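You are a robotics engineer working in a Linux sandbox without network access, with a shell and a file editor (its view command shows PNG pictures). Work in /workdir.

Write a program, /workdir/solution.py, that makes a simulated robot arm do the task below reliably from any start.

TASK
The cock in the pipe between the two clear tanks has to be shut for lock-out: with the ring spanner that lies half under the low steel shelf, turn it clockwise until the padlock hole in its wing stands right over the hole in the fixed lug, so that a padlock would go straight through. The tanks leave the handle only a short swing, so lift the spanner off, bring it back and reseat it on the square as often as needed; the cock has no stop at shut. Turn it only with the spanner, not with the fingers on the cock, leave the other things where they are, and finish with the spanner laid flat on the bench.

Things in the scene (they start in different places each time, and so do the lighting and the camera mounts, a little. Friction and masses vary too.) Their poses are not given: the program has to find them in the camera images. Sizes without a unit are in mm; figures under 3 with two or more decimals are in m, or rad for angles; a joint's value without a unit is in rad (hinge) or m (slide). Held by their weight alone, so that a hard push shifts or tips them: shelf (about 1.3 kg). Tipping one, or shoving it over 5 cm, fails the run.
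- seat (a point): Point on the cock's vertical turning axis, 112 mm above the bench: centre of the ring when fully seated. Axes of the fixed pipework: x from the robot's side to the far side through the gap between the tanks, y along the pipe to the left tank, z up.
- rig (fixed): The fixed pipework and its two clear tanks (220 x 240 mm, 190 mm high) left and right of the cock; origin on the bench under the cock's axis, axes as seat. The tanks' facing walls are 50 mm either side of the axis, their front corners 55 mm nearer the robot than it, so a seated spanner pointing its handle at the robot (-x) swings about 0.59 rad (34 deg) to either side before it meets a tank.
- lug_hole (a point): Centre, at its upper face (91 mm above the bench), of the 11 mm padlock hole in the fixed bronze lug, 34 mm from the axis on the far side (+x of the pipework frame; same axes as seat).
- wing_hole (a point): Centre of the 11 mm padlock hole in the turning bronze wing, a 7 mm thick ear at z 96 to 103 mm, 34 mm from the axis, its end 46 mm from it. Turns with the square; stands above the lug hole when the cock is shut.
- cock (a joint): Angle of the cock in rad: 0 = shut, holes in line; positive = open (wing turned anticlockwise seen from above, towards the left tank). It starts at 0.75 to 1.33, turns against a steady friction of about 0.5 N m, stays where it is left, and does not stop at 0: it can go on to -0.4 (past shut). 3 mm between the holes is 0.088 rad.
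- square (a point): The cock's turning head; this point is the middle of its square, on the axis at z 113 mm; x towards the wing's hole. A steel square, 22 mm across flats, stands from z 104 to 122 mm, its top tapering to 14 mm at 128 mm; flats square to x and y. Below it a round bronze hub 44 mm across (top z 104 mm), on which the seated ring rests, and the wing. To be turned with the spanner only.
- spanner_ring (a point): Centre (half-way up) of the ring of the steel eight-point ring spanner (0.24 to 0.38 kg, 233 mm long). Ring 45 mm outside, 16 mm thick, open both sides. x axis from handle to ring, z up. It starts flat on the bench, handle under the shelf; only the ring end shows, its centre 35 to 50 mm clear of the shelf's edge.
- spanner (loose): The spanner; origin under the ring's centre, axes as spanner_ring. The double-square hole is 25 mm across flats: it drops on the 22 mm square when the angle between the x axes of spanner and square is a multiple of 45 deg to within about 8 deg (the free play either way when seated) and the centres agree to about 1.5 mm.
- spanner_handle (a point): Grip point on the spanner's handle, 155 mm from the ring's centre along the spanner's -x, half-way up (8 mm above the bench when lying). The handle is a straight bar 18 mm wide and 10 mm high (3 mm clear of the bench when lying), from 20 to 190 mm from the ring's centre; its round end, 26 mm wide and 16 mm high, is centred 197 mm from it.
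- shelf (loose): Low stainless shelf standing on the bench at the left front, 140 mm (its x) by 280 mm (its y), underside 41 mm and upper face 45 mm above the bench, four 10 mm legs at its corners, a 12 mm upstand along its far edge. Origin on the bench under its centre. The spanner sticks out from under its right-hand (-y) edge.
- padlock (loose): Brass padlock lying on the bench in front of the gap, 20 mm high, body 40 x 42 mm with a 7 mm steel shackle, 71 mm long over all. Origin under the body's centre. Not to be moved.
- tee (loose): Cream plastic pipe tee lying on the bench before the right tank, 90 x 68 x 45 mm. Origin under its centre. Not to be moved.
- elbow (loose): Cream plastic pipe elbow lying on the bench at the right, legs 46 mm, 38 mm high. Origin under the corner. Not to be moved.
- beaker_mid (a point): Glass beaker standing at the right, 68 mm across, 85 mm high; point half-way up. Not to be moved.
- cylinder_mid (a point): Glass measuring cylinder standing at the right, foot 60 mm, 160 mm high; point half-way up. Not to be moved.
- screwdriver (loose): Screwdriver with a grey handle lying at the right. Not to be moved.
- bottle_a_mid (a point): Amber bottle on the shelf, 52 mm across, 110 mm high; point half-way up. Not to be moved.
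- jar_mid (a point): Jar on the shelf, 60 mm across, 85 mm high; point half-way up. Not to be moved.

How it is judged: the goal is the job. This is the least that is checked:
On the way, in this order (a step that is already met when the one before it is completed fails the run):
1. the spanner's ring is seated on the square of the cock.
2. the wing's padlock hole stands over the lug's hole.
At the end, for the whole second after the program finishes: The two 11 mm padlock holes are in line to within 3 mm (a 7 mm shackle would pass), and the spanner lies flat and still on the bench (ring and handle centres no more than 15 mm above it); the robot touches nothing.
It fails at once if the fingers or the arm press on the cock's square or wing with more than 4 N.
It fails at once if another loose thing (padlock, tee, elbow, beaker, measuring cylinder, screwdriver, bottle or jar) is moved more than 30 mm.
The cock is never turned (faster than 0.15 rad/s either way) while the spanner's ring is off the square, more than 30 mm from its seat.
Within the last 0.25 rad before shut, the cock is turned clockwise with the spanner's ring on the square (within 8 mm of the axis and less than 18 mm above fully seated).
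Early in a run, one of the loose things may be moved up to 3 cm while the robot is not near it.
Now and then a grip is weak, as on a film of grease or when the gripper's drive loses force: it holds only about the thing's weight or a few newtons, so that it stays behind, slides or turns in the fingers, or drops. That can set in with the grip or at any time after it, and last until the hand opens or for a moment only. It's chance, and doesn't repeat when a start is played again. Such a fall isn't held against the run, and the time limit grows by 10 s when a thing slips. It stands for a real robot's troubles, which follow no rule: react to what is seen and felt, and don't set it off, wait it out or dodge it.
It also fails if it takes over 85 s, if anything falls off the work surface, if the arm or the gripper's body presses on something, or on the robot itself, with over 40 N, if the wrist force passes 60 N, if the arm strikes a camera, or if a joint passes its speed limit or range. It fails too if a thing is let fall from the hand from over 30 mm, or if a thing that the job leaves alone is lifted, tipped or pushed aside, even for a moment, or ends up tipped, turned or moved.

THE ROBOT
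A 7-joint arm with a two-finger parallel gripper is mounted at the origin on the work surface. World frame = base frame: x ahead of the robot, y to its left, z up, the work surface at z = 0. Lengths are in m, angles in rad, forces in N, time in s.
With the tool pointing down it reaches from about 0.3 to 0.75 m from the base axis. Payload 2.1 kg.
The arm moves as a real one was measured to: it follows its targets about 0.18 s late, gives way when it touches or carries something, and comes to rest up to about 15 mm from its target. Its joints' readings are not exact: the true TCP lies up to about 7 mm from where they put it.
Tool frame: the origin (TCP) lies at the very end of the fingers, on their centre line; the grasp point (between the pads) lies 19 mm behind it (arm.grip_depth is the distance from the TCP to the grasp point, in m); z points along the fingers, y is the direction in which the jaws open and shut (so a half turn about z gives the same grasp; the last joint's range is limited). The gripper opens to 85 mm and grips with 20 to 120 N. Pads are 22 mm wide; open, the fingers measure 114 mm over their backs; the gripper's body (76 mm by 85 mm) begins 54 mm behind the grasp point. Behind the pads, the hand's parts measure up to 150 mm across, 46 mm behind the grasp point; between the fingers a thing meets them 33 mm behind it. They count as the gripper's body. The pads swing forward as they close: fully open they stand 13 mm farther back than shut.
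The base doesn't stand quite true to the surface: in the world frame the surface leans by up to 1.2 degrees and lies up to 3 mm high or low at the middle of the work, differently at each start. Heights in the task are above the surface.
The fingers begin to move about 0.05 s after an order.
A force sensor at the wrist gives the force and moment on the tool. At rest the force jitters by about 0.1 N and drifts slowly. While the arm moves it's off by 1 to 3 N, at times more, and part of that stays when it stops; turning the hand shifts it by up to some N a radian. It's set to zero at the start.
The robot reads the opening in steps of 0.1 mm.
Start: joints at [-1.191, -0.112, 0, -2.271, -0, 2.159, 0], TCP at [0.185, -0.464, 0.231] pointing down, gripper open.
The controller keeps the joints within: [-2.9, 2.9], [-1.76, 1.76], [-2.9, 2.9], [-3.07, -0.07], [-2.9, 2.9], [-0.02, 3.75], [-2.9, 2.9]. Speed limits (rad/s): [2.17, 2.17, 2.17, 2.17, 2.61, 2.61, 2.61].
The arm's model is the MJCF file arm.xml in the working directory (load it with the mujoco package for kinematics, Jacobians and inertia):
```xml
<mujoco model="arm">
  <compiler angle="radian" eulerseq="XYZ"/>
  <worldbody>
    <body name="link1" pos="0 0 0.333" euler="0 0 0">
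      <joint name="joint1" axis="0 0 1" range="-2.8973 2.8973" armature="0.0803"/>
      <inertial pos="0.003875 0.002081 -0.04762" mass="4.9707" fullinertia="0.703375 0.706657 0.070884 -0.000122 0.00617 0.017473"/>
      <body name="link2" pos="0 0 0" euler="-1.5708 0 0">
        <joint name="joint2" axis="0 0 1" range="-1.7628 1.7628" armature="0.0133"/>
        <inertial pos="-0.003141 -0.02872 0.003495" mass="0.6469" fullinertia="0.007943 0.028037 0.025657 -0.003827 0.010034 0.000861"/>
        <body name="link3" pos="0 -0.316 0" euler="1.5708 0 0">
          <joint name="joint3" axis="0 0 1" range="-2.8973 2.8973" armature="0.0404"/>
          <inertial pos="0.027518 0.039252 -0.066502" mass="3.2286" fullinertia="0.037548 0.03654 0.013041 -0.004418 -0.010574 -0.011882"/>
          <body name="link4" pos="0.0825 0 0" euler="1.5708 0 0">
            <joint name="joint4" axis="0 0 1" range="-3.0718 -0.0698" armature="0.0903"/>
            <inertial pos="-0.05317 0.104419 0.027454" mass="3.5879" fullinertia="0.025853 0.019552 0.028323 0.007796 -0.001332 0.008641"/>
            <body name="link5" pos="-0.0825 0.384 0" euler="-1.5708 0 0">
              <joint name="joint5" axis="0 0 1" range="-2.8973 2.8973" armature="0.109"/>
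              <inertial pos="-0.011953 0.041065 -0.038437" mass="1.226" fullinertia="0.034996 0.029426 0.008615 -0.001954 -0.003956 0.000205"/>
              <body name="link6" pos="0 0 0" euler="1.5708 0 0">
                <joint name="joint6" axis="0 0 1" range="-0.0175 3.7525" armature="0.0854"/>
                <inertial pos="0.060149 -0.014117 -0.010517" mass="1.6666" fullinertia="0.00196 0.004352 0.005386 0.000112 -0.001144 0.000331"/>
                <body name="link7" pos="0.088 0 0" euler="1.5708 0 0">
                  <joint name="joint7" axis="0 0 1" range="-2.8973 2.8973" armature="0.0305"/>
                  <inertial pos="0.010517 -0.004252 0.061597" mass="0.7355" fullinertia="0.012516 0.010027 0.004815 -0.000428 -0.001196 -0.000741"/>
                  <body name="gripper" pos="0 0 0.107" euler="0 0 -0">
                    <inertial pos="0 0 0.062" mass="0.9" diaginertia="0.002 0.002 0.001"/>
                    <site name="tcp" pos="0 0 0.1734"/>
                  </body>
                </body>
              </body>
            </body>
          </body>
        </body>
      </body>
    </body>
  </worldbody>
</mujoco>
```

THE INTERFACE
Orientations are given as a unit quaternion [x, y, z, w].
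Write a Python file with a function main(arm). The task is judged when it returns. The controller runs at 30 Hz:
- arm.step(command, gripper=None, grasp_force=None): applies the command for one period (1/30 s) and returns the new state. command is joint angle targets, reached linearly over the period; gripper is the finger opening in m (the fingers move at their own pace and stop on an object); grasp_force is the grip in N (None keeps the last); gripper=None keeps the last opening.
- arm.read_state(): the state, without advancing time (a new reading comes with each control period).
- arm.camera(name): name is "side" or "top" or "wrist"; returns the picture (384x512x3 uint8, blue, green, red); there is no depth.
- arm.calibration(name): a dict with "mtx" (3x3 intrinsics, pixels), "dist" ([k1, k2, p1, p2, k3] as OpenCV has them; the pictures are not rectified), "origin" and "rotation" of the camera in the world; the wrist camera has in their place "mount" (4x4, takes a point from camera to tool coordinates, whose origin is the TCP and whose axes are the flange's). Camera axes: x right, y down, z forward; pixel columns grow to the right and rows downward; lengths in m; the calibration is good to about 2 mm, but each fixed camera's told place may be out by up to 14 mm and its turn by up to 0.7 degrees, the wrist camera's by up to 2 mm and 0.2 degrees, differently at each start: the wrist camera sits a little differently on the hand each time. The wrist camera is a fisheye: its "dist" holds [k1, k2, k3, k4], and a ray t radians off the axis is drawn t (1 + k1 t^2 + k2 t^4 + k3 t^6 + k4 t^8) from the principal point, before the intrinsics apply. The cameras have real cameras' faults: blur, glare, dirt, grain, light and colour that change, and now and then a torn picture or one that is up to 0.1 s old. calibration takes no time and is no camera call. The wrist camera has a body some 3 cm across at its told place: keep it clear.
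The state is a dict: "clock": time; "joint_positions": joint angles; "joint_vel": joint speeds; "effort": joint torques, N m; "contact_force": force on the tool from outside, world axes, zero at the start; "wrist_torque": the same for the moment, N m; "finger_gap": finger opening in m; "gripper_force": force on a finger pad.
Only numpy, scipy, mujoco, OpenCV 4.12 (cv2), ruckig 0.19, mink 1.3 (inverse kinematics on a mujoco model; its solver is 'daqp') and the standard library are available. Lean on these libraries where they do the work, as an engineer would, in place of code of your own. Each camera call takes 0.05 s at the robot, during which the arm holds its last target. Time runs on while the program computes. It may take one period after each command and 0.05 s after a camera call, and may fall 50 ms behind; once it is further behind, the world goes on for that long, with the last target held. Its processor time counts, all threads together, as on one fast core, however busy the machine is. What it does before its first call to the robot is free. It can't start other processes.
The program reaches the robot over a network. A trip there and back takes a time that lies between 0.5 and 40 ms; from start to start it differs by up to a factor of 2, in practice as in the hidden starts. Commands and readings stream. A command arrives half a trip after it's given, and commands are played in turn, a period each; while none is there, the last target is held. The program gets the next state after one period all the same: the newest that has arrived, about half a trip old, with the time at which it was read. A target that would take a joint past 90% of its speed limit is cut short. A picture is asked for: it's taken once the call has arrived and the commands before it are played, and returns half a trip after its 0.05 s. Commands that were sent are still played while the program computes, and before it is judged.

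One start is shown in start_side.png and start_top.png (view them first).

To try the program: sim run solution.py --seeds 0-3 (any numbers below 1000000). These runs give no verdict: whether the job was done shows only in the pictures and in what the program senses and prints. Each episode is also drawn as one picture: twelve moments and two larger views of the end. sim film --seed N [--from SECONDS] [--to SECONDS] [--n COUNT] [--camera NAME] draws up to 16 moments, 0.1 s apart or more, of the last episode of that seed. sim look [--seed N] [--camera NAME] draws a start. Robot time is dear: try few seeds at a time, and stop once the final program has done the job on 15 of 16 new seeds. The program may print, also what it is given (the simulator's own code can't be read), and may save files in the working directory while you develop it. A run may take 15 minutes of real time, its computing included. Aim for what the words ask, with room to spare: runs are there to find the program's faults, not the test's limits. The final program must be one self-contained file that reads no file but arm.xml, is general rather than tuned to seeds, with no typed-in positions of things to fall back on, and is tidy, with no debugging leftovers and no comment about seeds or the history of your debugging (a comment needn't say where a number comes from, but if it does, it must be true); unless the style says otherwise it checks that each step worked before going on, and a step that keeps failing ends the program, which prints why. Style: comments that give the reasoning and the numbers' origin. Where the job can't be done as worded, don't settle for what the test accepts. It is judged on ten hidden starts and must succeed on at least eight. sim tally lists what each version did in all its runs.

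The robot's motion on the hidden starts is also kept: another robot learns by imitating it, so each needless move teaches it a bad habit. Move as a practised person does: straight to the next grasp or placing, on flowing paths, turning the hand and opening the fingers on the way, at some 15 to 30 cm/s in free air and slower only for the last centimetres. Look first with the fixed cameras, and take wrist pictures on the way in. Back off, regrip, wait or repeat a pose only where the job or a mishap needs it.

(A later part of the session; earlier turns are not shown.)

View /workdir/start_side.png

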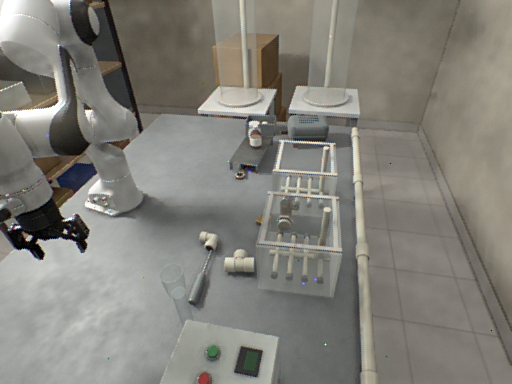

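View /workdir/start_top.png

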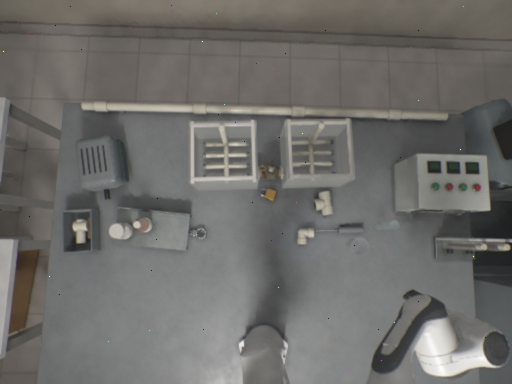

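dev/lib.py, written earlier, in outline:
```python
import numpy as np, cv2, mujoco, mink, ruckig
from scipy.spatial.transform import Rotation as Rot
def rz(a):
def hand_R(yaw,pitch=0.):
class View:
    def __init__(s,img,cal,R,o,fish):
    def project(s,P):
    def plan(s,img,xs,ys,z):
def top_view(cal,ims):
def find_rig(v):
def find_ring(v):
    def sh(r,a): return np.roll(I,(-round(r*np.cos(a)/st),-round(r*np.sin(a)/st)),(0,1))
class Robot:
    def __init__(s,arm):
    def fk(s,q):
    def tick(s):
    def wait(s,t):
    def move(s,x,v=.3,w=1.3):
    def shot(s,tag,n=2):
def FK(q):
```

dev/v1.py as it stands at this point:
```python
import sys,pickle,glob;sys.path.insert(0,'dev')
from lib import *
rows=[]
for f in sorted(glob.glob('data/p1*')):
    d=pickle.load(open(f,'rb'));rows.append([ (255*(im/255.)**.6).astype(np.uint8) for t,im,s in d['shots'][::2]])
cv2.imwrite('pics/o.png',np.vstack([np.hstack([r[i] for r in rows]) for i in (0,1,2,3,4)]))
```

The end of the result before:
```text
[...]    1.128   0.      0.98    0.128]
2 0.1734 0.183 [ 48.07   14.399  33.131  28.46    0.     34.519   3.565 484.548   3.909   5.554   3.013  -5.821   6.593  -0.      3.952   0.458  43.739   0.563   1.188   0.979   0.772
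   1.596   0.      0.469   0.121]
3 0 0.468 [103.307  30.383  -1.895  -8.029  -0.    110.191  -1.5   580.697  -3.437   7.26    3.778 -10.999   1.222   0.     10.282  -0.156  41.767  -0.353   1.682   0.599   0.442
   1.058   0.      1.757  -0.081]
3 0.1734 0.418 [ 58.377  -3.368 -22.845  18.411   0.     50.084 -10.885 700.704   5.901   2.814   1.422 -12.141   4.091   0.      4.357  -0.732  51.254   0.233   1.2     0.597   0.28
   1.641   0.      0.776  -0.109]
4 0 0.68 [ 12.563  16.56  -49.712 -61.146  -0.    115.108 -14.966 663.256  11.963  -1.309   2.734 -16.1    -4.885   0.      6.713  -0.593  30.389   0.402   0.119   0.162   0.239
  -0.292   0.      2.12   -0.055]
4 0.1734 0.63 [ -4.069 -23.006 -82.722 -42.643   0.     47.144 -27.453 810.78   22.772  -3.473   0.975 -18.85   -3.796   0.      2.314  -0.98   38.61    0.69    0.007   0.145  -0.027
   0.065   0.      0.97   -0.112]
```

```bash
cd /workdir; cat > dev/id2.py <<'E'
import sys,pickle,glob;sys.path.insert(0,'dev')
from lib import *
from lib import _m as m,_d as dd
np.set_printoptions(precision=2,suppress=True,linewidth=170)
Kq=np.diag([40,30,50,25,35,25,10.]);Dq=np.diag([4,6,5,5,3,2,1.]);Kx=np.diag([400]*3+[15.]*3);Dx=np.diag([37]*3+[2.]*3)
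for f in sorted(glob.glob('data/p1*')):
  d=pickle.load(open(f,'rb'));L=d['log']
  t=np.array([s['clock'] for _,_,s in L]);qc=np.array([q for _,q,_ in L]);q=np.array([s['joint_positions'] for _,_,s in L]);v=np.array([s['joint_vel'] for _,_,s in L])
  a=np.gradient(v,t,axis=0);ID=[];K=[];D=[]
  for i in range(len(t)):
    dd.qpos[:]=q[i];dd.qvel[:]=0;mujoco.mj_forward(m,dd);G=dd.qfrc_bias.copy();J=np.zeros((6,7));mujoco.mj_jac(m,dd,J[:3],J[3:],dd.xpos[-1],m.nbody-1)
    K.append(Kq+J.T@Kx@J);D.append(Dq+J.T@Dx@J)
    dd.qvel[:]=v[i];dd.qacc[:]=a[i];mujoco.mj_inverse(m,dd);ID.append(dd.qfrc_inverse-G)
  K,D,ID=map(np.array,(K,D,ID));n=np.arange(len(t))
  for dl in (1,1.25,1.5,1.75,2,2.25):
    e=np.array([np.interp(n-dl,n,qc[:,j]) for j in range(7)]).T-q
    r=np.einsum('nij,nj->ni',K,e)-np.einsum('nij,nj->ni',D,v)-ID;o=[]
    for j in range(7):
      mv=abs(v[:,j])>.02
      if mv.sum()<5:o.append([0]*4);continue
      A=np.c_[np.sign(v[mv,j]),v[mv,j],np.ones(mv.sum())];x=np.linalg.lstsq(A,r[mv,j],rcond=None)[0];o.append([*x,np.std(A@x-r[mv,j])])
    o=np.array(o).T;print(dl,'fc',o[0],'fv',o[1],'b',o[2],'res',o[3])
E
python dev/id2.py
```

```text
1 fc [0.46 1.39 1.57 1.43 0.   0.44 0.57] fv [5.6  0.59 2.8  2.29 0.   0.93 1.06] b [ 0.46 -0.11  0.74 -0.1   0.    0.12 -0.3 ] res [0.56 0.42 0.11 0.45 0.   0.07 0.17]
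1.25 fc [0.45 1.32 1.25 1.37 0.   0.45 0.56] fv [4.5  0.58 2.27 1.98 0.   0.87 0.9 ] b [ 0.45 -0.19  0.41 -0.1   0.    0.11 -0.26] res [0.41 0.33 0.11 0.32 0.   0.06 0.12]
1.5 fc [0.43 1.25 0.94 1.3  0.   0.47 0.55] fv [3.41 0.56 1.73 1.66 0.   0.81 0.74] b [ 0.43 -0.26  0.08 -0.1   0.    0.09 -0.22] res [0.26 0.25 0.11 0.2  0.   0.04 0.07]
1.75 fc [0.42 1.18 0.62 1.24 0.   0.48 0.54] fv [2.32 0.54 1.2  1.35 0.   0.74 0.58] b [ 0.42 -0.34 -0.25 -0.1   0.    0.08 -0.19] res [0.16 0.2  0.12 0.09 0.   0.03 0.03]
2 fc [0.41 1.12 0.31 1.17 0.   0.5  0.52] fv [1.22 0.53 0.66 1.03 0.   0.68 0.42] b [ 0.41 -0.41 -0.58 -0.1   0.    0.07 -0.15] res [0.2  0.2  0.12 0.1  0.   0.03 0.02]
2.25 fc [0.4  1.06 0.01 1.12 0.   0.51 0.51] fv [ 0.09  0.46 -0.23  0.66  0.    0.61  0.26] b [ 0.4  -0.49 -0.91 -0.09  0.    0.06 -0.12] res [0.3  0.26 0.12 0.2  0.   0.04 0.06]
1 fc [0.47 1.38 1.53 1.43 0.   0.45 0.57] fv [5.68 0.64 2.87 2.3  0.   0.87 1.07] b [ 0.47 -0.08  0.71 -0.1   0.    0.12 -0.3 ] res [0.55 0.41 0.12 0.46 0.   0.07 0.16]
1.25 fc [0.45 1.32 1.22 1.36 0.   0.46 0.56] fv [4.56 0.6  2.31 1.99 0.   0.82 0.91] b [ 0.45 -0.15  0.39 -0.1   0.    0.11 -0.26] res [0.4  0.31 0.12 0.33 0.   0.05 0.12]
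1.5 fc [0.44 1.26 0.92 1.3  0.   0.47 0.55] fv [3.44 0.56 1.76 1.68 0.   0.77 0.75] b [ 0.44 -0.23  0.07 -0.1   0.    0.1  -0.22] res [0.27 0.23 0.12 0.21 0.   0.04 0.07]
1.75 fc [0.42 1.19 0.61 1.23 0.   0.49 0.53] fv [2.31 0.52 1.2  1.37 0.   0.72 0.59] b [ 0.42 -0.31 -0.25 -0.1   0.    0.09 -0.19] res [0.18 0.18 0.11 0.09 0.   0.03 0.03]
2 fc [0.41 1.13 0.3  1.17 0.   0.5  0.52] fv [1.19 0.48 0.65 1.05 0.   0.67 0.43] b [ 0.41 -0.39 -0.58 -0.1   0.    0.07 -0.15] res [0.22 0.19 0.11 0.1  0.   0.03 0.02]
2.25 fc [0.4  1.07 0.02 1.12 0.   0.51 0.51] fv [ 0.03  0.38 -0.31  0.69  0.    0.62  0.26] b [ 0.4  -0.46 -0.89 -0.1   0.    0.06 -0.12] res [0.31 0.26 0.11 0.2  0.   0.03 0.06]
1 fc [0.53 1.32 1.33 1.41 0.   0.44 0.57] fv [ 4.25  0.6  -1.1   1.98  0.    0.87  0.89] b [ 0.53 -0.23  0.52 -0.09  0.    0.13 -0.27] res [0.46 0.31 0.2  0.37 0.   0.06 0.12]
1.25 fc [0.5  1.25 1.1  1.34 0.   0.46 0.55] fv [ 3.23  0.57 -3.03  1.64  0.    0.82  0.74] b [ 0.5  -0.3   0.22 -0.09  0.    0.12 -0.23] res [0.29 0.23 0.16 0.23 0.   0.04 0.08]
1.5 fc [0.47 1.17 0.87 1.27 0.   0.48 0.54] fv [ 2.22  0.55 -4.96  1.31  0.    0.77  0.58] b [ 0.47 -0.37 -0.07 -0.09  0.    0.1  -0.19] res [0.17 0.19 0.16 0.11 0.   0.03 0.03]
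1.75 fc [0.44 1.1  0.63 1.2  0.   0.49 0.52] fv [ 1.2   0.52 -6.89  0.97  0.    0.71  0.43] b [ 0.44 -0.45 -0.37 -0.09  0.    0.09 -0.15] res [0.21 0.2  0.2  0.11 0.   0.03 0.03]
2 fc [0.41 1.02 0.4  1.13 0.   0.51 0.5 ] fv [ 0.19  0.49 -8.82  0.63  0.    0.66  0.28] b [ 0.41 -0.52 -0.67 -0.09  0.    0.08 -0.11] res [0.36 0.25 0.27 0.23 0.   0.04 0.07]
2.25 fc [0.39 0.95 0.14 1.07 0.   0.52 0.49] fv [ -0.86   0.42 -10.36   0.24   0.     0.6    0.11] b [ 0.39 -0.59 -0.97 -0.08  0.    0.06 -0.07] res [0.49 0.34 0.32 0.36 0.   0.06 0.1 ]
```

```bash
cd /workdir; mkdir -p src; cat > src/a_head.py <<'E'
"""Shut the lock-out cock with the ring spanner.

Plan
  1. The top camera gives the rig, the padlock and the spanner's ring to about 2 cm.
  2. On the way to the spanner the wrist camera measures the cock from above.
  3. The spanner is drawn from under the shelf by its ring and taken by the handle.
  4. The ring is seated and the cock turned in strokes.  The gripper hides the ring from the
     wrist camera (and joint 7's range does not allow the other way round), so the ring is
     seated by the earlier measurement and by feel.
  5. While the spanner is carried off, the wrist camera checks the holes; then it is laid down.

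Units are m, rad, N and s.  Sizes are those of the task sheet unless a comment says otherwise.
"""
from collections import deque
from dataclasses import dataclass

import cv2
import mink
import mujoco
import numpy as np
import ruckig
from scipy.spatial.transform import Rotation

cv2.setNumThreads(1)        # processor time of all threads counts, so threads gain nothing

# The cock; heights are above the bench.
LUG_Z, WING_Z, HUB_Z, SHOULDER_Z, TIP_Z, TANK_Z = 0.091, 0.103, 0.104, 0.122, 0.128, 0.190
HOLE_ARM, HOLE_R, EAR_R, HUB_R = 0.034, 0.0055, 0.012, 0.022
SQUARE_HALF, TIP_HALF = 0.011, 0.007

# The spanner.
RING_R, RING_H, FLATS_HALF = 0.0225, 0.016, 0.0125
BAR_HALF, BAR_TOP, TAIL_AT, TAIL_R = 0.009, 0.013, 0.197, 0.013
NOTCH = np.pi / 4           # the eight-point ring fits the square every 45 deg
# Free play either way: the square turns until its corners meet the ring's flats (0.148).
PLAY = np.pi / 4 - np.arccos(FLATS_HALF / (SQUARE_HALF * np.sqrt(2)))


class Failure(Exception):
    """A step has failed for good; the message says why."""


class Slip(Exception):
    """The spanner has moved in the fingers or left them."""


def rot_z(angle):
    c, s = np.cos(angle), np.sin(angle)
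    return np.array([[c, -s, 0], [s, c, 0], [0, 0, 1.0]])


def heading(angle):
    return np.array([np.cos(angle), np.sin(angle), 0.0])


def wrap(angle, period=2 * np.pi):
    return (angle + period / 2) % period - period / 2


UP = np.array([0.0, 0.0, 1.0])

E
cat > src/b_vision.py <<'E'

# ------------------------------------------------------------------------------- pictures

class View:
    """A picture with the pose of its camera; looks up what is seen at points in space."""

    def __init__(self, image, calibration, rotation, origin):
        self.image = np.asarray(image, np.float32)
        self.matrix, self.dist = calibration["mtx"], calibration["dist"]
        self.rotation, self.origin = rotation, origin

    def project(self, points):
        # Written out because cv2's projections also build Jacobians, which takes far too long
        # for the 10^4..10^5 points of a plan view.
        x, y, z = np.moveaxis((points - self.origin) @ self.rotation, -1, 0)
        k = self.dist
        if len(k) == 4:
            r = np.hypot(x, y) + 1e-9
            t = np.arctan2(r, z)
            t2 = t * t
            gain = t * (1 + t2 * (k[0] + t2 * (k[1] + t2 * (k[2] + t2 * k[3])))) / r
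        else:       # the tangential terms come to less than 0.1 pixel over the bench
            r2 = (x * x + y * y) / (z * z)
            gain = (1 + r2 * (k[0] + r2 * (k[1] + r2 * k[4]))) / z
        return np.stack([self.matrix[0, 0] * x * gain + self.matrix[0, 2],
                         self.matrix[1, 1] * y * gain + self.matrix[1, 2]], -1).astype(np.float32)

    def sample(self, points):
        """Colours at an (n, m, 3) array of points."""
        return cv2.remap(self.image, self.project(points), None, cv2.INTER_LINEAR,
                         borderMode=cv2.BORDER_REPLICATE)

    def plan(self, centre, half_x, half_y, step):
        """The level plane through `centre` as seen from straight above: (colours, points)."""
        nx, ny = round(half_x / step), round(half_y / step)
        i, j = np.mgrid[-nx:nx + 1, -ny:ny + 1]
        points = centre + np.stack([i * step, j * step, 0 * i], -1)
        return self.sample(points), points


def brightness(colours):
    """Log brightness, so that differences do not depend on the exposure."""
    return np.log(colours.mean(-1) + 8)


def bronzeness(colours):
    """Red over blue, taken against the picture's median: bench, steel and tanks give about 0."""
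    tint = np.log(colours[..., 2] + 8) - np.log(colours[..., 0] + 8)
    return tint - np.median(tint)


class Shifter:
    """Gives a plan view shifted by an offset in m: sums of these are matched filters."""

    def __init__(self, image, step, reach):
        self.step, self.pad, self.shape = step, int(reach / step) + 2, image.shape
        self.image = np.pad(image, self.pad, "edge")

    def __call__(self, offset):
        i, j = self.pad + round(offset[0] / self.step), self.pad + round(offset[1] / self.step)
        return self.image[i:i + self.shape[0], j:j + self.shape[1]]


def peak(score):
    return np.unravel_index(score.argmax(), score.shape)


def arc(centre, radius, count, start=0.0, stop=2 * np.pi):
    """Points and outward normals on a level arc, as an (n, 2, 3) outline."""
    a = start + (np.arange(count) + 0.5) / count * (stop - start)
    normals = np.stack([np.cos(a), np.sin(a), 0 * a], -1)
    return np.stack([np.asarray(centre) + radius * normals, normals], 1)


def line(start, stop, count):
    """Points on a level line, with normals to its right, as an (n, 2, 3) outline."""
    start, stop = np.asarray(start), np.asarray(stop)
    points = start + ((np.arange(count) + 0.5) / count)[:, None] * (stop - start)
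    normal = np.cross(stop - start, UP) / np.linalg.norm(stop - start)
    return np.stack([points, np.broadcast_to(normal, points.shape)], 1)


def placed(outline, origin, yaw):
    outline = outline @ rot_z(yaw).T
    outline[:, 0] += origin
    return outline


def fit_outline(view, outline_of, guess, spread, reaches=(0.003, 0.002, 0.0015, 0.001, 0.001)):
    """Fit a model's edges to the picture; returns the parameters and the share of edges found.

    Each round looks along every edge point's normal for the strongest colour step nearby and
    solves for the parameters by robust least squares.  `spread` is the guess's standard
    deviation, which settles what the picture leaves open (mostly depth).
    """
    guess, spread = np.array(guess, float), np.array(spread, float)
    params, step, noise = guess.copy(), 0.00025, 0.0005
    for reach in reaches:
        outline = outline_of(params)
        points, normals = outline[:, 0], outline[:, 1]
        offsets = np.arange(-round(2 * reach / step) - 2, round(2 * reach / step) + 3) * step
        profile = np.sqrt(view.sample(points[:, None] + offsets[:, None] * normals[:, None]) + 4)
        strength = np.linalg.norm(profile[:, 4:] - profile[:, :-4], axis=-1)
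        offsets = offsets[2:-2]
        best = (strength * np.exp(-0.5 * (offsets / reach) ** 2)).argmax(1)
        # The centroid around the peak places the edge to a fraction of a pixel.
        near = strength ** 3 * (abs(offsets - offsets[best, None]) < 0.0011) + 1e-9
        found = near @ offsets / near.sum(1)
        contrast = strength[np.arange(len(best)), best]
        weight = np.minimum(contrast / (np.median(contrast) + 1e-6), 1.2)

        # A point that moves is seen to move where its ray meets the edge's own level.
        rays = points - view.origin
        seen = normals - np.outer((normals * rays).sum(1) / rays[:, 2], UP)
        jacobian = np.stack([((outline_of(params + 1e-3 * d)[:, 0] - points) * seen).sum(1) / 1e-3
                             for d in np.diag(spread)], 1)
        prior, change = (guess - params) / spread, np.zeros(len(params))
        for _ in range(4):
            w = weight / (1 + ((found - jacobian @ change) / (0.5 * reach)) ** 2) / noise ** 2
            change = np.linalg.solve((jacobian.T * w) @ jacobian + np.eye(len(params)),
                                     (jacobian.T * w) @ found + prior)
        params = params + change * spread
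    return params, np.mean((abs(found - jacobian @ change) < 0.0006) & (weight > 0.3))


# ---------------------------------------------------------------- finding the rig and cock

def find_rig(view):
    """The rig's origin and yaw in the top view, from the tanks' bright rims and the bronze cock."""
    step = 0.004
    # The whole of the bench that the arm reaches and the tanks behind that.
    colours, points = view.plan(np.array([0.70, 0.0, TANK_Z]), 0.30, 0.56, step)
    at = Shifter(cv2.GaussianBlur(brightness(colours), (0, 0), 0.7), step, 0.02)
    ridges = [Shifter(np.clip(at((0, 0)) - np.maximum(at(d), at(-d)), -0.02, 0.08), step, 0.36)
              for d in 0.016 * np.eye(2)]
    # The rims' centre lines lie about 10 mm inside the walls (measured in top views).
    across = [(x, side * y, 0) for side in (1, -1) for x in (-0.046, 0.156)
              for y in np.linspace(0.07, 0.27, 8)]
    along = [(x, side * y, 0) for side in (1, -1) for y in (0.061, 0.280)
             for x in np.linspace(-0.035, 0.145, 8)]
    bronze = cv2.blur(np.clip(bronzeness(view.sample(points - (TANK_Z - LUG_Z) * UP)), 0, 0.3),
                      (15, 15))
    best = None
    for yaw in np.arange(-0.3, 0.301, 0.02):
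        score = sum(ridge(offset) for ridge, rim in zip(ridges, (across, along))
                    for offset in np.array(rim) @ rot_z(yaw).T) / 64 + 0.2 * bronze
        index = peak(score)
        if best is None or score[index] > best[0]:
            best = score[index], points[index] * (1, 1, 0), yaw
    return best


def find_padlock(view, rig, rig_yaw):
    """Centre of the brass body: the yellowest patch of its size before the gap."""
    colours, points = view.plan(rig - 0.14 * heading(rig_yaw) + 0.02 * UP, 0.08, 0.12, 0.004)
    return points[peak(cv2.blur(colours[..., 2] - colours[..., 0], (9, 9)))] * (1, 1, 0)


@dataclass
class Cock:
    base: np.ndarray        # on the axis at bench level
    rig_yaw: float          # heading of the lug
    wing_yaw: float         # heading of the wing

    @property
    def angle(self):
        return self.wing_yaw - self.rig_yaw


def square_outline(half, z, count):
    side = line((half, -0.75 * half, z), (half, 0.75 * half, z), count)
    return np.concatenate([placed(side, 0, k * np.pi / 2) for k in range(4)])


def ear_outline(z):
    centre = (HOLE_ARM, 0, z)
    return np.concatenate([arc(centre, HOLE_R, 20), arc(centre, EAR_R, 24, -1.7, 1.7)])


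def measure_cock(view, guess, reach, angles, lug_shows):
    """The cock in a wrist view, within `reach` of the guess and at one of `angles`; or None.

    Near shut the wing covers the lug (`lug_shows` false); the lug's heading is then kept.
    """
    step = 0.0015
    colours, points = view.plan(guess.base + WING_Z * UP, reach + 0.055, reach + 0.055, step)
    bronze = bronzeness(colours)
    at = Shifter(np.clip(bronze / np.percentile(bronze, 90), 0, 1), step, 0.07)
    lean = (points.mean((0, 1)) - view.origin) / (view.origin - points[0, 0])[2]

    def mean_at(outline, yaw):
        spots = placed(outline, 0, yaw)[:, 0]
        return sum(at(p + (p[2] - WING_Z) * lean) for p in spots) / len(spots)

    def ear(z, yaw):
        centre = (HOLE_ARM, 0, z)
        return (mean_at(arc(centre, 0.009, 8), yaw) - 0.5 * mean_at(arc(centre, 0.002, 3), yaw)
                - 0.5 * mean_at(arc(centre, 0.016, 5, -1.2, 1.2), yaw))

    # Coarse search: a grey square in a bronze hub, with bronze ears that have holes.
    fixed = mean_at(arc((0, 0, HUB_Z), 0.019, 12), 0) - mean_at(arc((0, 0, SHOULDER_Z), 0.007, 8), 0)
    if lug_shows:
        fixed = fixed + ear(LUG_Z, guess.rig_yaw)
    fixed[np.linalg.norm((points - guess.base)[..., :2], axis=-1) > reach] = -9
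    scores = [fixed + ear(WING_Z, guess.rig_yaw + angle) for angle in angles]
    k = int(np.argmax([score.max() for score in scores]))
    base, wing_yaw = points[peak(scores[k])] - WING_Z * UP, guess.rig_yaw + angles[k]

    # A wall that faces the camera looks much like the face above it, so its edge shows at its
    # foot; that of a wall facing away shows at its top.
    def as_seen(outline, yaw, height):
        outline = outline.copy()
        world = placed(outline, base, yaw)
        outline[((view.origin - world[:, 0]) * world[:, 1]).sum(1) > 0, 0, 2] -= height
        return outline

    def ear_edges(z, yaw):
        outline = ear_outline(z)
        outline[:20, 1] *= -1           # the hole's wall faces inwards
        return as_seen(outline, yaw, 0.007)

    turning = np.concatenate([
        ear_edges(WING_Z, wing_yaw), square_outline(TIP_HALF, TIP_Z, 4),
        as_seen(square_outline(SQUARE_HALF, SHOULDER_Z, 9), wing_yaw, SHOULDER_Z - HUB_Z)])
    lug = ear_edges(LUG_Z, guess.rig_yaw)[:None if lug_shows else 0]
    params, share = fit_outline(
        view, lambda p: np.concatenate([placed(turning, p[:3], p[4]), placed(lug, p[:3], p[3])]),
        [*base, guess.rig_yaw, wing_yaw], [0.005, 0.005, 0.003, 0.03, 0.1])
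    return Cock(params[:3], params[3], params[4]), share, scores[k].max()


# -------------------------------------------------------------------- finding the spanner

def ring_score(colours, step):
    """How much each place looks like the ring: a bright band all round a darker hole."""
    at = Shifter(cv2.GaussianBlur(brightness(colours), (0, 0), 0.0015 / step), step, 0.03)
    bands = []
    for way in map(heading, np.arange(16) * np.pi / 8):
        band = at(0.019 * way)
        bands.append(np.clip(band - at(0.008 * way), -0.2, 0.2)
                     + np.clip(band - at(0.027 * way), -0.1, 0.1))
    return np.mean(bands, 0) - 0.7 * np.std(bands, 0)


def star_outline():
    """The double-square hole: its points lie on the spanner's axes and the diagonals."""
    tip = FLATS_HALF * np.sqrt(2) * heading(0) + RING_H * UP
    notch = [FLATS_HALF / np.cos(NOTCH / 2) * heading(side * NOTCH / 2) + RING_H * UP
             for side in (-1, 1)]
    tooth = np.concatenate([line(notch[0], tip, 3), line(tip, notch[1], 3)])
    return np.concatenate([placed(tooth, 0, k * NOTCH) for k in range(8)])


RING_OUTLINE = np.concatenate([star_outline(), arc((0, 0, RING_H), RING_R, 30, -2.4, 2.4)])


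def measure_ring(view, guess, reach, yaw):
    step = 0.0015
    colours, points = view.plan(guess + RING_H * UP, reach, reach, step)
    score = ring_score(colours, step)
    base = points[peak(score)] - RING_H * UP
    # The hole's eight dark points give the heading to within a multiple of 45 deg.
    circle = arc(base + RING_H * UP, 0.0155, 64)
    shade = brightness(view.sample(circle[None, :, 0]))[0]
    phase = np.angle(-shade @ (circle[:, 1] @ (1, 1j, 0)) ** 8) / 8
    yaw += wrap(phase - yaw, NOTCH)
    params, share = fit_outline(view, lambda p: placed(RING_OUTLINE, p[:3], p[3]), [*base, yaw],
                                [0.005, 0.005, 0.003, 0.1], (0.002, 0.0015, 0.001, 0.001))
    return params, share, score.max()

E
cat src/a_head.py src/b_vision.py > dev/vis.py
cat > dev/t2.py <<'E'
import sys,pickle,glob,time;sys.path.insert(0,'dev')
from lib import FK
import vis
from vis import *
np.set_printoptions(precision=4,suppress=True,linewidth=170)
def top(cal,ims): return View(np.mean(ims,0),cal,Rotation.from_quat(cal['rotation']).as_matrix(),cal['origin'])
def wv(im,st,cal):
    p,R=FK(st['joint_positions']);M=cal['mount'];return View(im,cal,R@M[:3,:3],p+R@M[:3,3])
for f in sorted(glob.glob('data/p0*')):
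    v=top(*pickle.load(open(f,'rb'))['top']);t=time.time();s,rig,yaw=find_rig(v);t=time.time()-t
    c,p=v.plan(np.array([.42,.25,.016]),.14,.2,.002);S=ring_score(c,.002);k=peak(S);s1=S[k];S[max(0,k[0]-10):k[0]+10,max(0,k[1]-10):k[1]+10]=-1
    print(round(s,3),rig,round(yaw,2),round(t,3),rot_z(-yaw)@(find_padlock(v,rig,yaw)-rig),p[k],s1,S.max())
tiles=[]
last=[None]
ofit=vis.fit_outline
def spy(view,fn,*a,**k):
    r=ofit(view,fn,*a,**k);last[0]=(view,fn(r[0]));return r
vis.fit_outline=spy
def tile():
    view,o=last[0];uv=view.project(o[:,0]);c=uv.mean(0);Z=5
    M=np.array([[Z,0,200-Z*c[0]],[0,Z,200-Z*c[1]]]);im=cv2.warpAffine(view.image,M,(400,400),flags=cv2.INTER_CUBIC);im=(255*np.clip(im/np.percentile(im,99),0,1)**.8).astype(np.uint8)
    for u in (uv-c)*Z+200:cv2.circle(im,(int(round(u[0])),int(round(u[1]))),1,(0,0,255),-1)
    return im
for f in sorted(glob.glob('data/p1*')):
    d=pickle.load(open(f,'rb'));s,rig,yaw=find_rig(top(*d['top']));print(rig,yaw);row=[]
    for k in (0,1,2,3):
        _,im,st=d['shots'][k];v=wv(im,st,d['cal']);t=time.time()
        print(measure_cock(v,Cock(rig,yaw,0),.045,np.arange(.6,1.5,.07),True),time.time()-t)
        if k%2==0:row.append(tile())
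    for k in (4,5,6,7,8,9):
        _,im,st=d['shots'][k];v=wv(im,st,d['cal']);t=time.time()
        print(measure_ring(v,np.r_[d['ring'],0],.08,-np.pi/2),time.time()-t)
        if k in(4,8):row.append(tile())
    tiles.append(np.hstack(row))
cv2.imwrite('pics/o.png',np.vstack(tiles))
E
OMP_NUM_THREADS=1 python dev/t2.py
```

View /workdir/pics/o.png

```text
0.089 [0.652 0.092 0.   ] 0.08 0.067 [-0.0894 -0.0201  0.    ] [0.414 0.282 0.016] 0.2838478 0.12794024
0.106 [ 0.656 -0.044  0.   ] -0.08 0.063 [-0.0835 -0.0035  0.    ] [0.45  0.232 0.016] 0.20991462 0.15638763
0.102 [ 0.632 -0.068  0.   ] 0.02 0.065 [-0.0605 -0.0256  0.    ] [0.43  0.232 0.016] 0.17064229 0.12995502
0.093 [ 0.676 -0.052  0.   ] -0.12 0.063 [-0.09   -0.0141  0.    ] [0.468 0.258 0.016] 0.1959634 0.09696038
0.096 [0.676 0.044 0.   ] -0.06 0.063 [-0.0876 -0.0049  0.    ] [0.426 0.242 0.016] 0.23303367 0.13003254
0.093 [ 0.676 -0.004  0.   ] -0.1 0.066 [-0.0783 -0.0139  0.    ] [0.436 0.27  0.016] 0.19451438 0.12121016
0.102 [ 0.66  -0.044  0.   ] -0.02 0.061 [-0.0874 -0.031   0.    ] [0.432 0.24  0.016] 0.21070245 0.10914044
0.106 [0.664 0.06  0.   ] -0.06 0.063 [-0.0829 -0.0166  0.    ] [0.454 0.212 0.016] 0.19828887 0.14140241
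[ 0.656 -0.044  0.   ] -0.0799999999999998
(Cock(base=array([ 0.6548, -0.0584, -0.0025]), rig_yaw=np.float64(-0.12117427728080926), wing_yaw=np.float64(1.0001945092350788)), np.float64(0.7285714285714285), np.float32(2.144648)) 0.019176244735717773
(Cock(base=array([ 0.6549, -0.0584, -0.0023]), rig_yaw=np.float64(-0.12014844905762792), wing_yaw=np.float64(1.0021224386464327)), np.float64(0.7428571428571429), np.float32(2.155765)) 0.019462108612060547
(Cock(base=array([ 0.6501, -0.0607,  0.0002]), rig_yaw=np.float64(-0.1616843892676156), wing_yaw=np.float64(0.938849882465809)), np.float64(0.5714285714285714), np.float32(2.49193)) 0.01873922348022461
(Cock(base=array([ 0.6501, -0.0608,  0.0001]), rig_yaw=np.float64(-0.1589594668215781), wing_yaw=np.float64(0.9395522695163021)), np.float64(0.5928571428571429), np.float32(2.5223813)) 0.018290042877197266
(array([ 0.447 ,  0.2235, -0.0011, -1.6759]), np.float64(0.782051282051282), np.float32(0.26686096)) 0.0074787139892578125
(array([ 0.4471,  0.2236, -0.001 , -1.6756]), np.float64(0.7948717948717948), np.float32(0.26678872)) 0.006999015808105469
(array([ 0.4442,  0.2243, -0.0003, -1.6836]), np.float64(0.7948717948717948), np.float32(0.25124398)) 0.006850004196166992
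(array([ 0.4442,  0.2242, -0.0004, -1.6835]), np.float64(0.8076923076923077), np.float32(0.2535789)) 0.007413387298583984
(array([ 0.4424,  0.2305,  0.0005, -1.6777]), np.float64(0.9102564102564102), np.float32(0.2785827)) 0.007232189178466797
(array([ 0.4424,  0.2305,  0.0005, -1.6779]), np.float64(0.9102564102564102), np.float32(0.27810115)) 0.007085561752319336
[ 0.676 -0.052  0.   ] -0.11999999999999983
(Cock(base=array([ 0.6762, -0.0623,  0.004 ]), rig_yaw=np.float64(-0.15481415224773443), wing_yaw=np.float64(0.5464052198805638)), np.float64(0.30714285714285716), np.float32(2.4502656)) 0.01790618896484375
(Cock(base=array([ 0.6756, -0.0628,  0.0069]), rig_yaw=np.float64(-0.13511713718325868), wing_yaw=np.float64(0.5751731751432961)), np.float64(0.34285714285714286), np.float32(2.396189)) 0.0190579891204834
(Cock(base=array([ 0.6753, -0.0671,  0.0024]), rig_yaw=np.float64(-0.14223316694170968), wing_yaw=np.float64(1.0708205747014854)), np.float64(0.6285714285714286), np.float32(2.1886277)) 0.018358945846557617
(Cock(base=array([ 0.6753, -0.067 ,  0.0025]), rig_yaw=np.float64(-0.1440357847699855), wing_yaw=np.float64(1.0707158122707225)), np.float64(0.6214285714285714), np.float32(2.077299)) 0.0186612606048584
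(array([ 0.4686,  0.2481,  0.0011, -1.5603]), np.float64(0.8076923076923077), np.float32(0.24996081)) 0.007266521453857422
(array([ 0.4686,  0.2481,  0.0014, -1.5602]), np.float64(0.8205128205128205), np.float32(0.25064194)) 0.0077915191650390625
(array([ 0.4663,  0.2491,  0.0038, -1.5486]), np.float64(0.8846153846153846), np.float32(0.26370248)) 0.007091999053955078
(array([ 0.4663,  0.2491,  0.0037, -1.5471]), np.float64(0.8974358974358975), np.float32(0.2567783)) 0.007151126861572266
(array([ 0.4644,  0.2547,  0.005 , -1.5486]), np.float64(0.8076923076923077), np.float32(0.2573271)) 0.007157325744628906
(array([ 0.4644,  0.2547,  0.0051, -1.5466]), np.float64(0.8974358974358975), np.float32(0.26772952)) 0.007692813873291016
[0.652 0.092 0.   ] 0.08000000000000035
(Cock(base=array([0.6691, 0.0627, 0.0011]), rig_yaw=np.float64(0.04832772779357255), wing_yaw=np.float64(0.9769779430954656)), np.float64(0.6857142857142857), np.float32(2.6482458)) 0.018133163452148438
(Cock(base=array([0.6691, 0.0629, 0.0014]), rig_yaw=np.float64(0.04289239952160509), wing_yaw=np.float64(0.9724751856771979)), np.float64(0.6571428571428571), np.float32(2.626232)) 0.018435001373291016
(Cock(base=array([0.6644, 0.0616, 0.0023]), rig_yaw=np.float64(0.16560910974374032), wing_yaw=np.float64(1.224449096637611)), np.float64(0.39285714285714285), np.float32(1.5087565)) 0.019397735595703125
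(Cock(base=array([ 0.6646,  0.0559, -0.0044]), rig_yaw=np.float64(0.1888650302341156), wing_yaw=np.float64(0.5753310524704507)), np.float64(0.40714285714285714), np.float32(1.4984149)) 0.01879739761352539
(array([ 0.4306,  0.259 , -0.0007, -1.6344]), np.float64(0.9102564102564102), np.float32(0.3)) 0.007734775543212891
(array([ 0.4307,  0.259 , -0.0009, -1.6325]), np.float64(0.9102564102564102), np.float32(0.3)) 0.0076258182525634766
(array([ 0.4281,  0.2596,  0.0009, -1.6388]), np.float64(0.8461538461538461), np.float32(0.3)) 0.006882905960083008
(array([ 0.4281,  0.2596,  0.0008, -1.6393]), np.float64(0.8846153846153846), np.float32(0.3)) 0.00705718994140625
(array([ 0.4298,  0.2649,  0.0011, -1.6427]), np.float64(0.9230769230769231), np.float32(0.2830661)) 0.007178306579589844
(array([ 0.4298,  0.2649,  0.0011, -1.6443]), np.float64(0.9230769230769231), np.float32(0.28352836)) 0.007127523422241211
```

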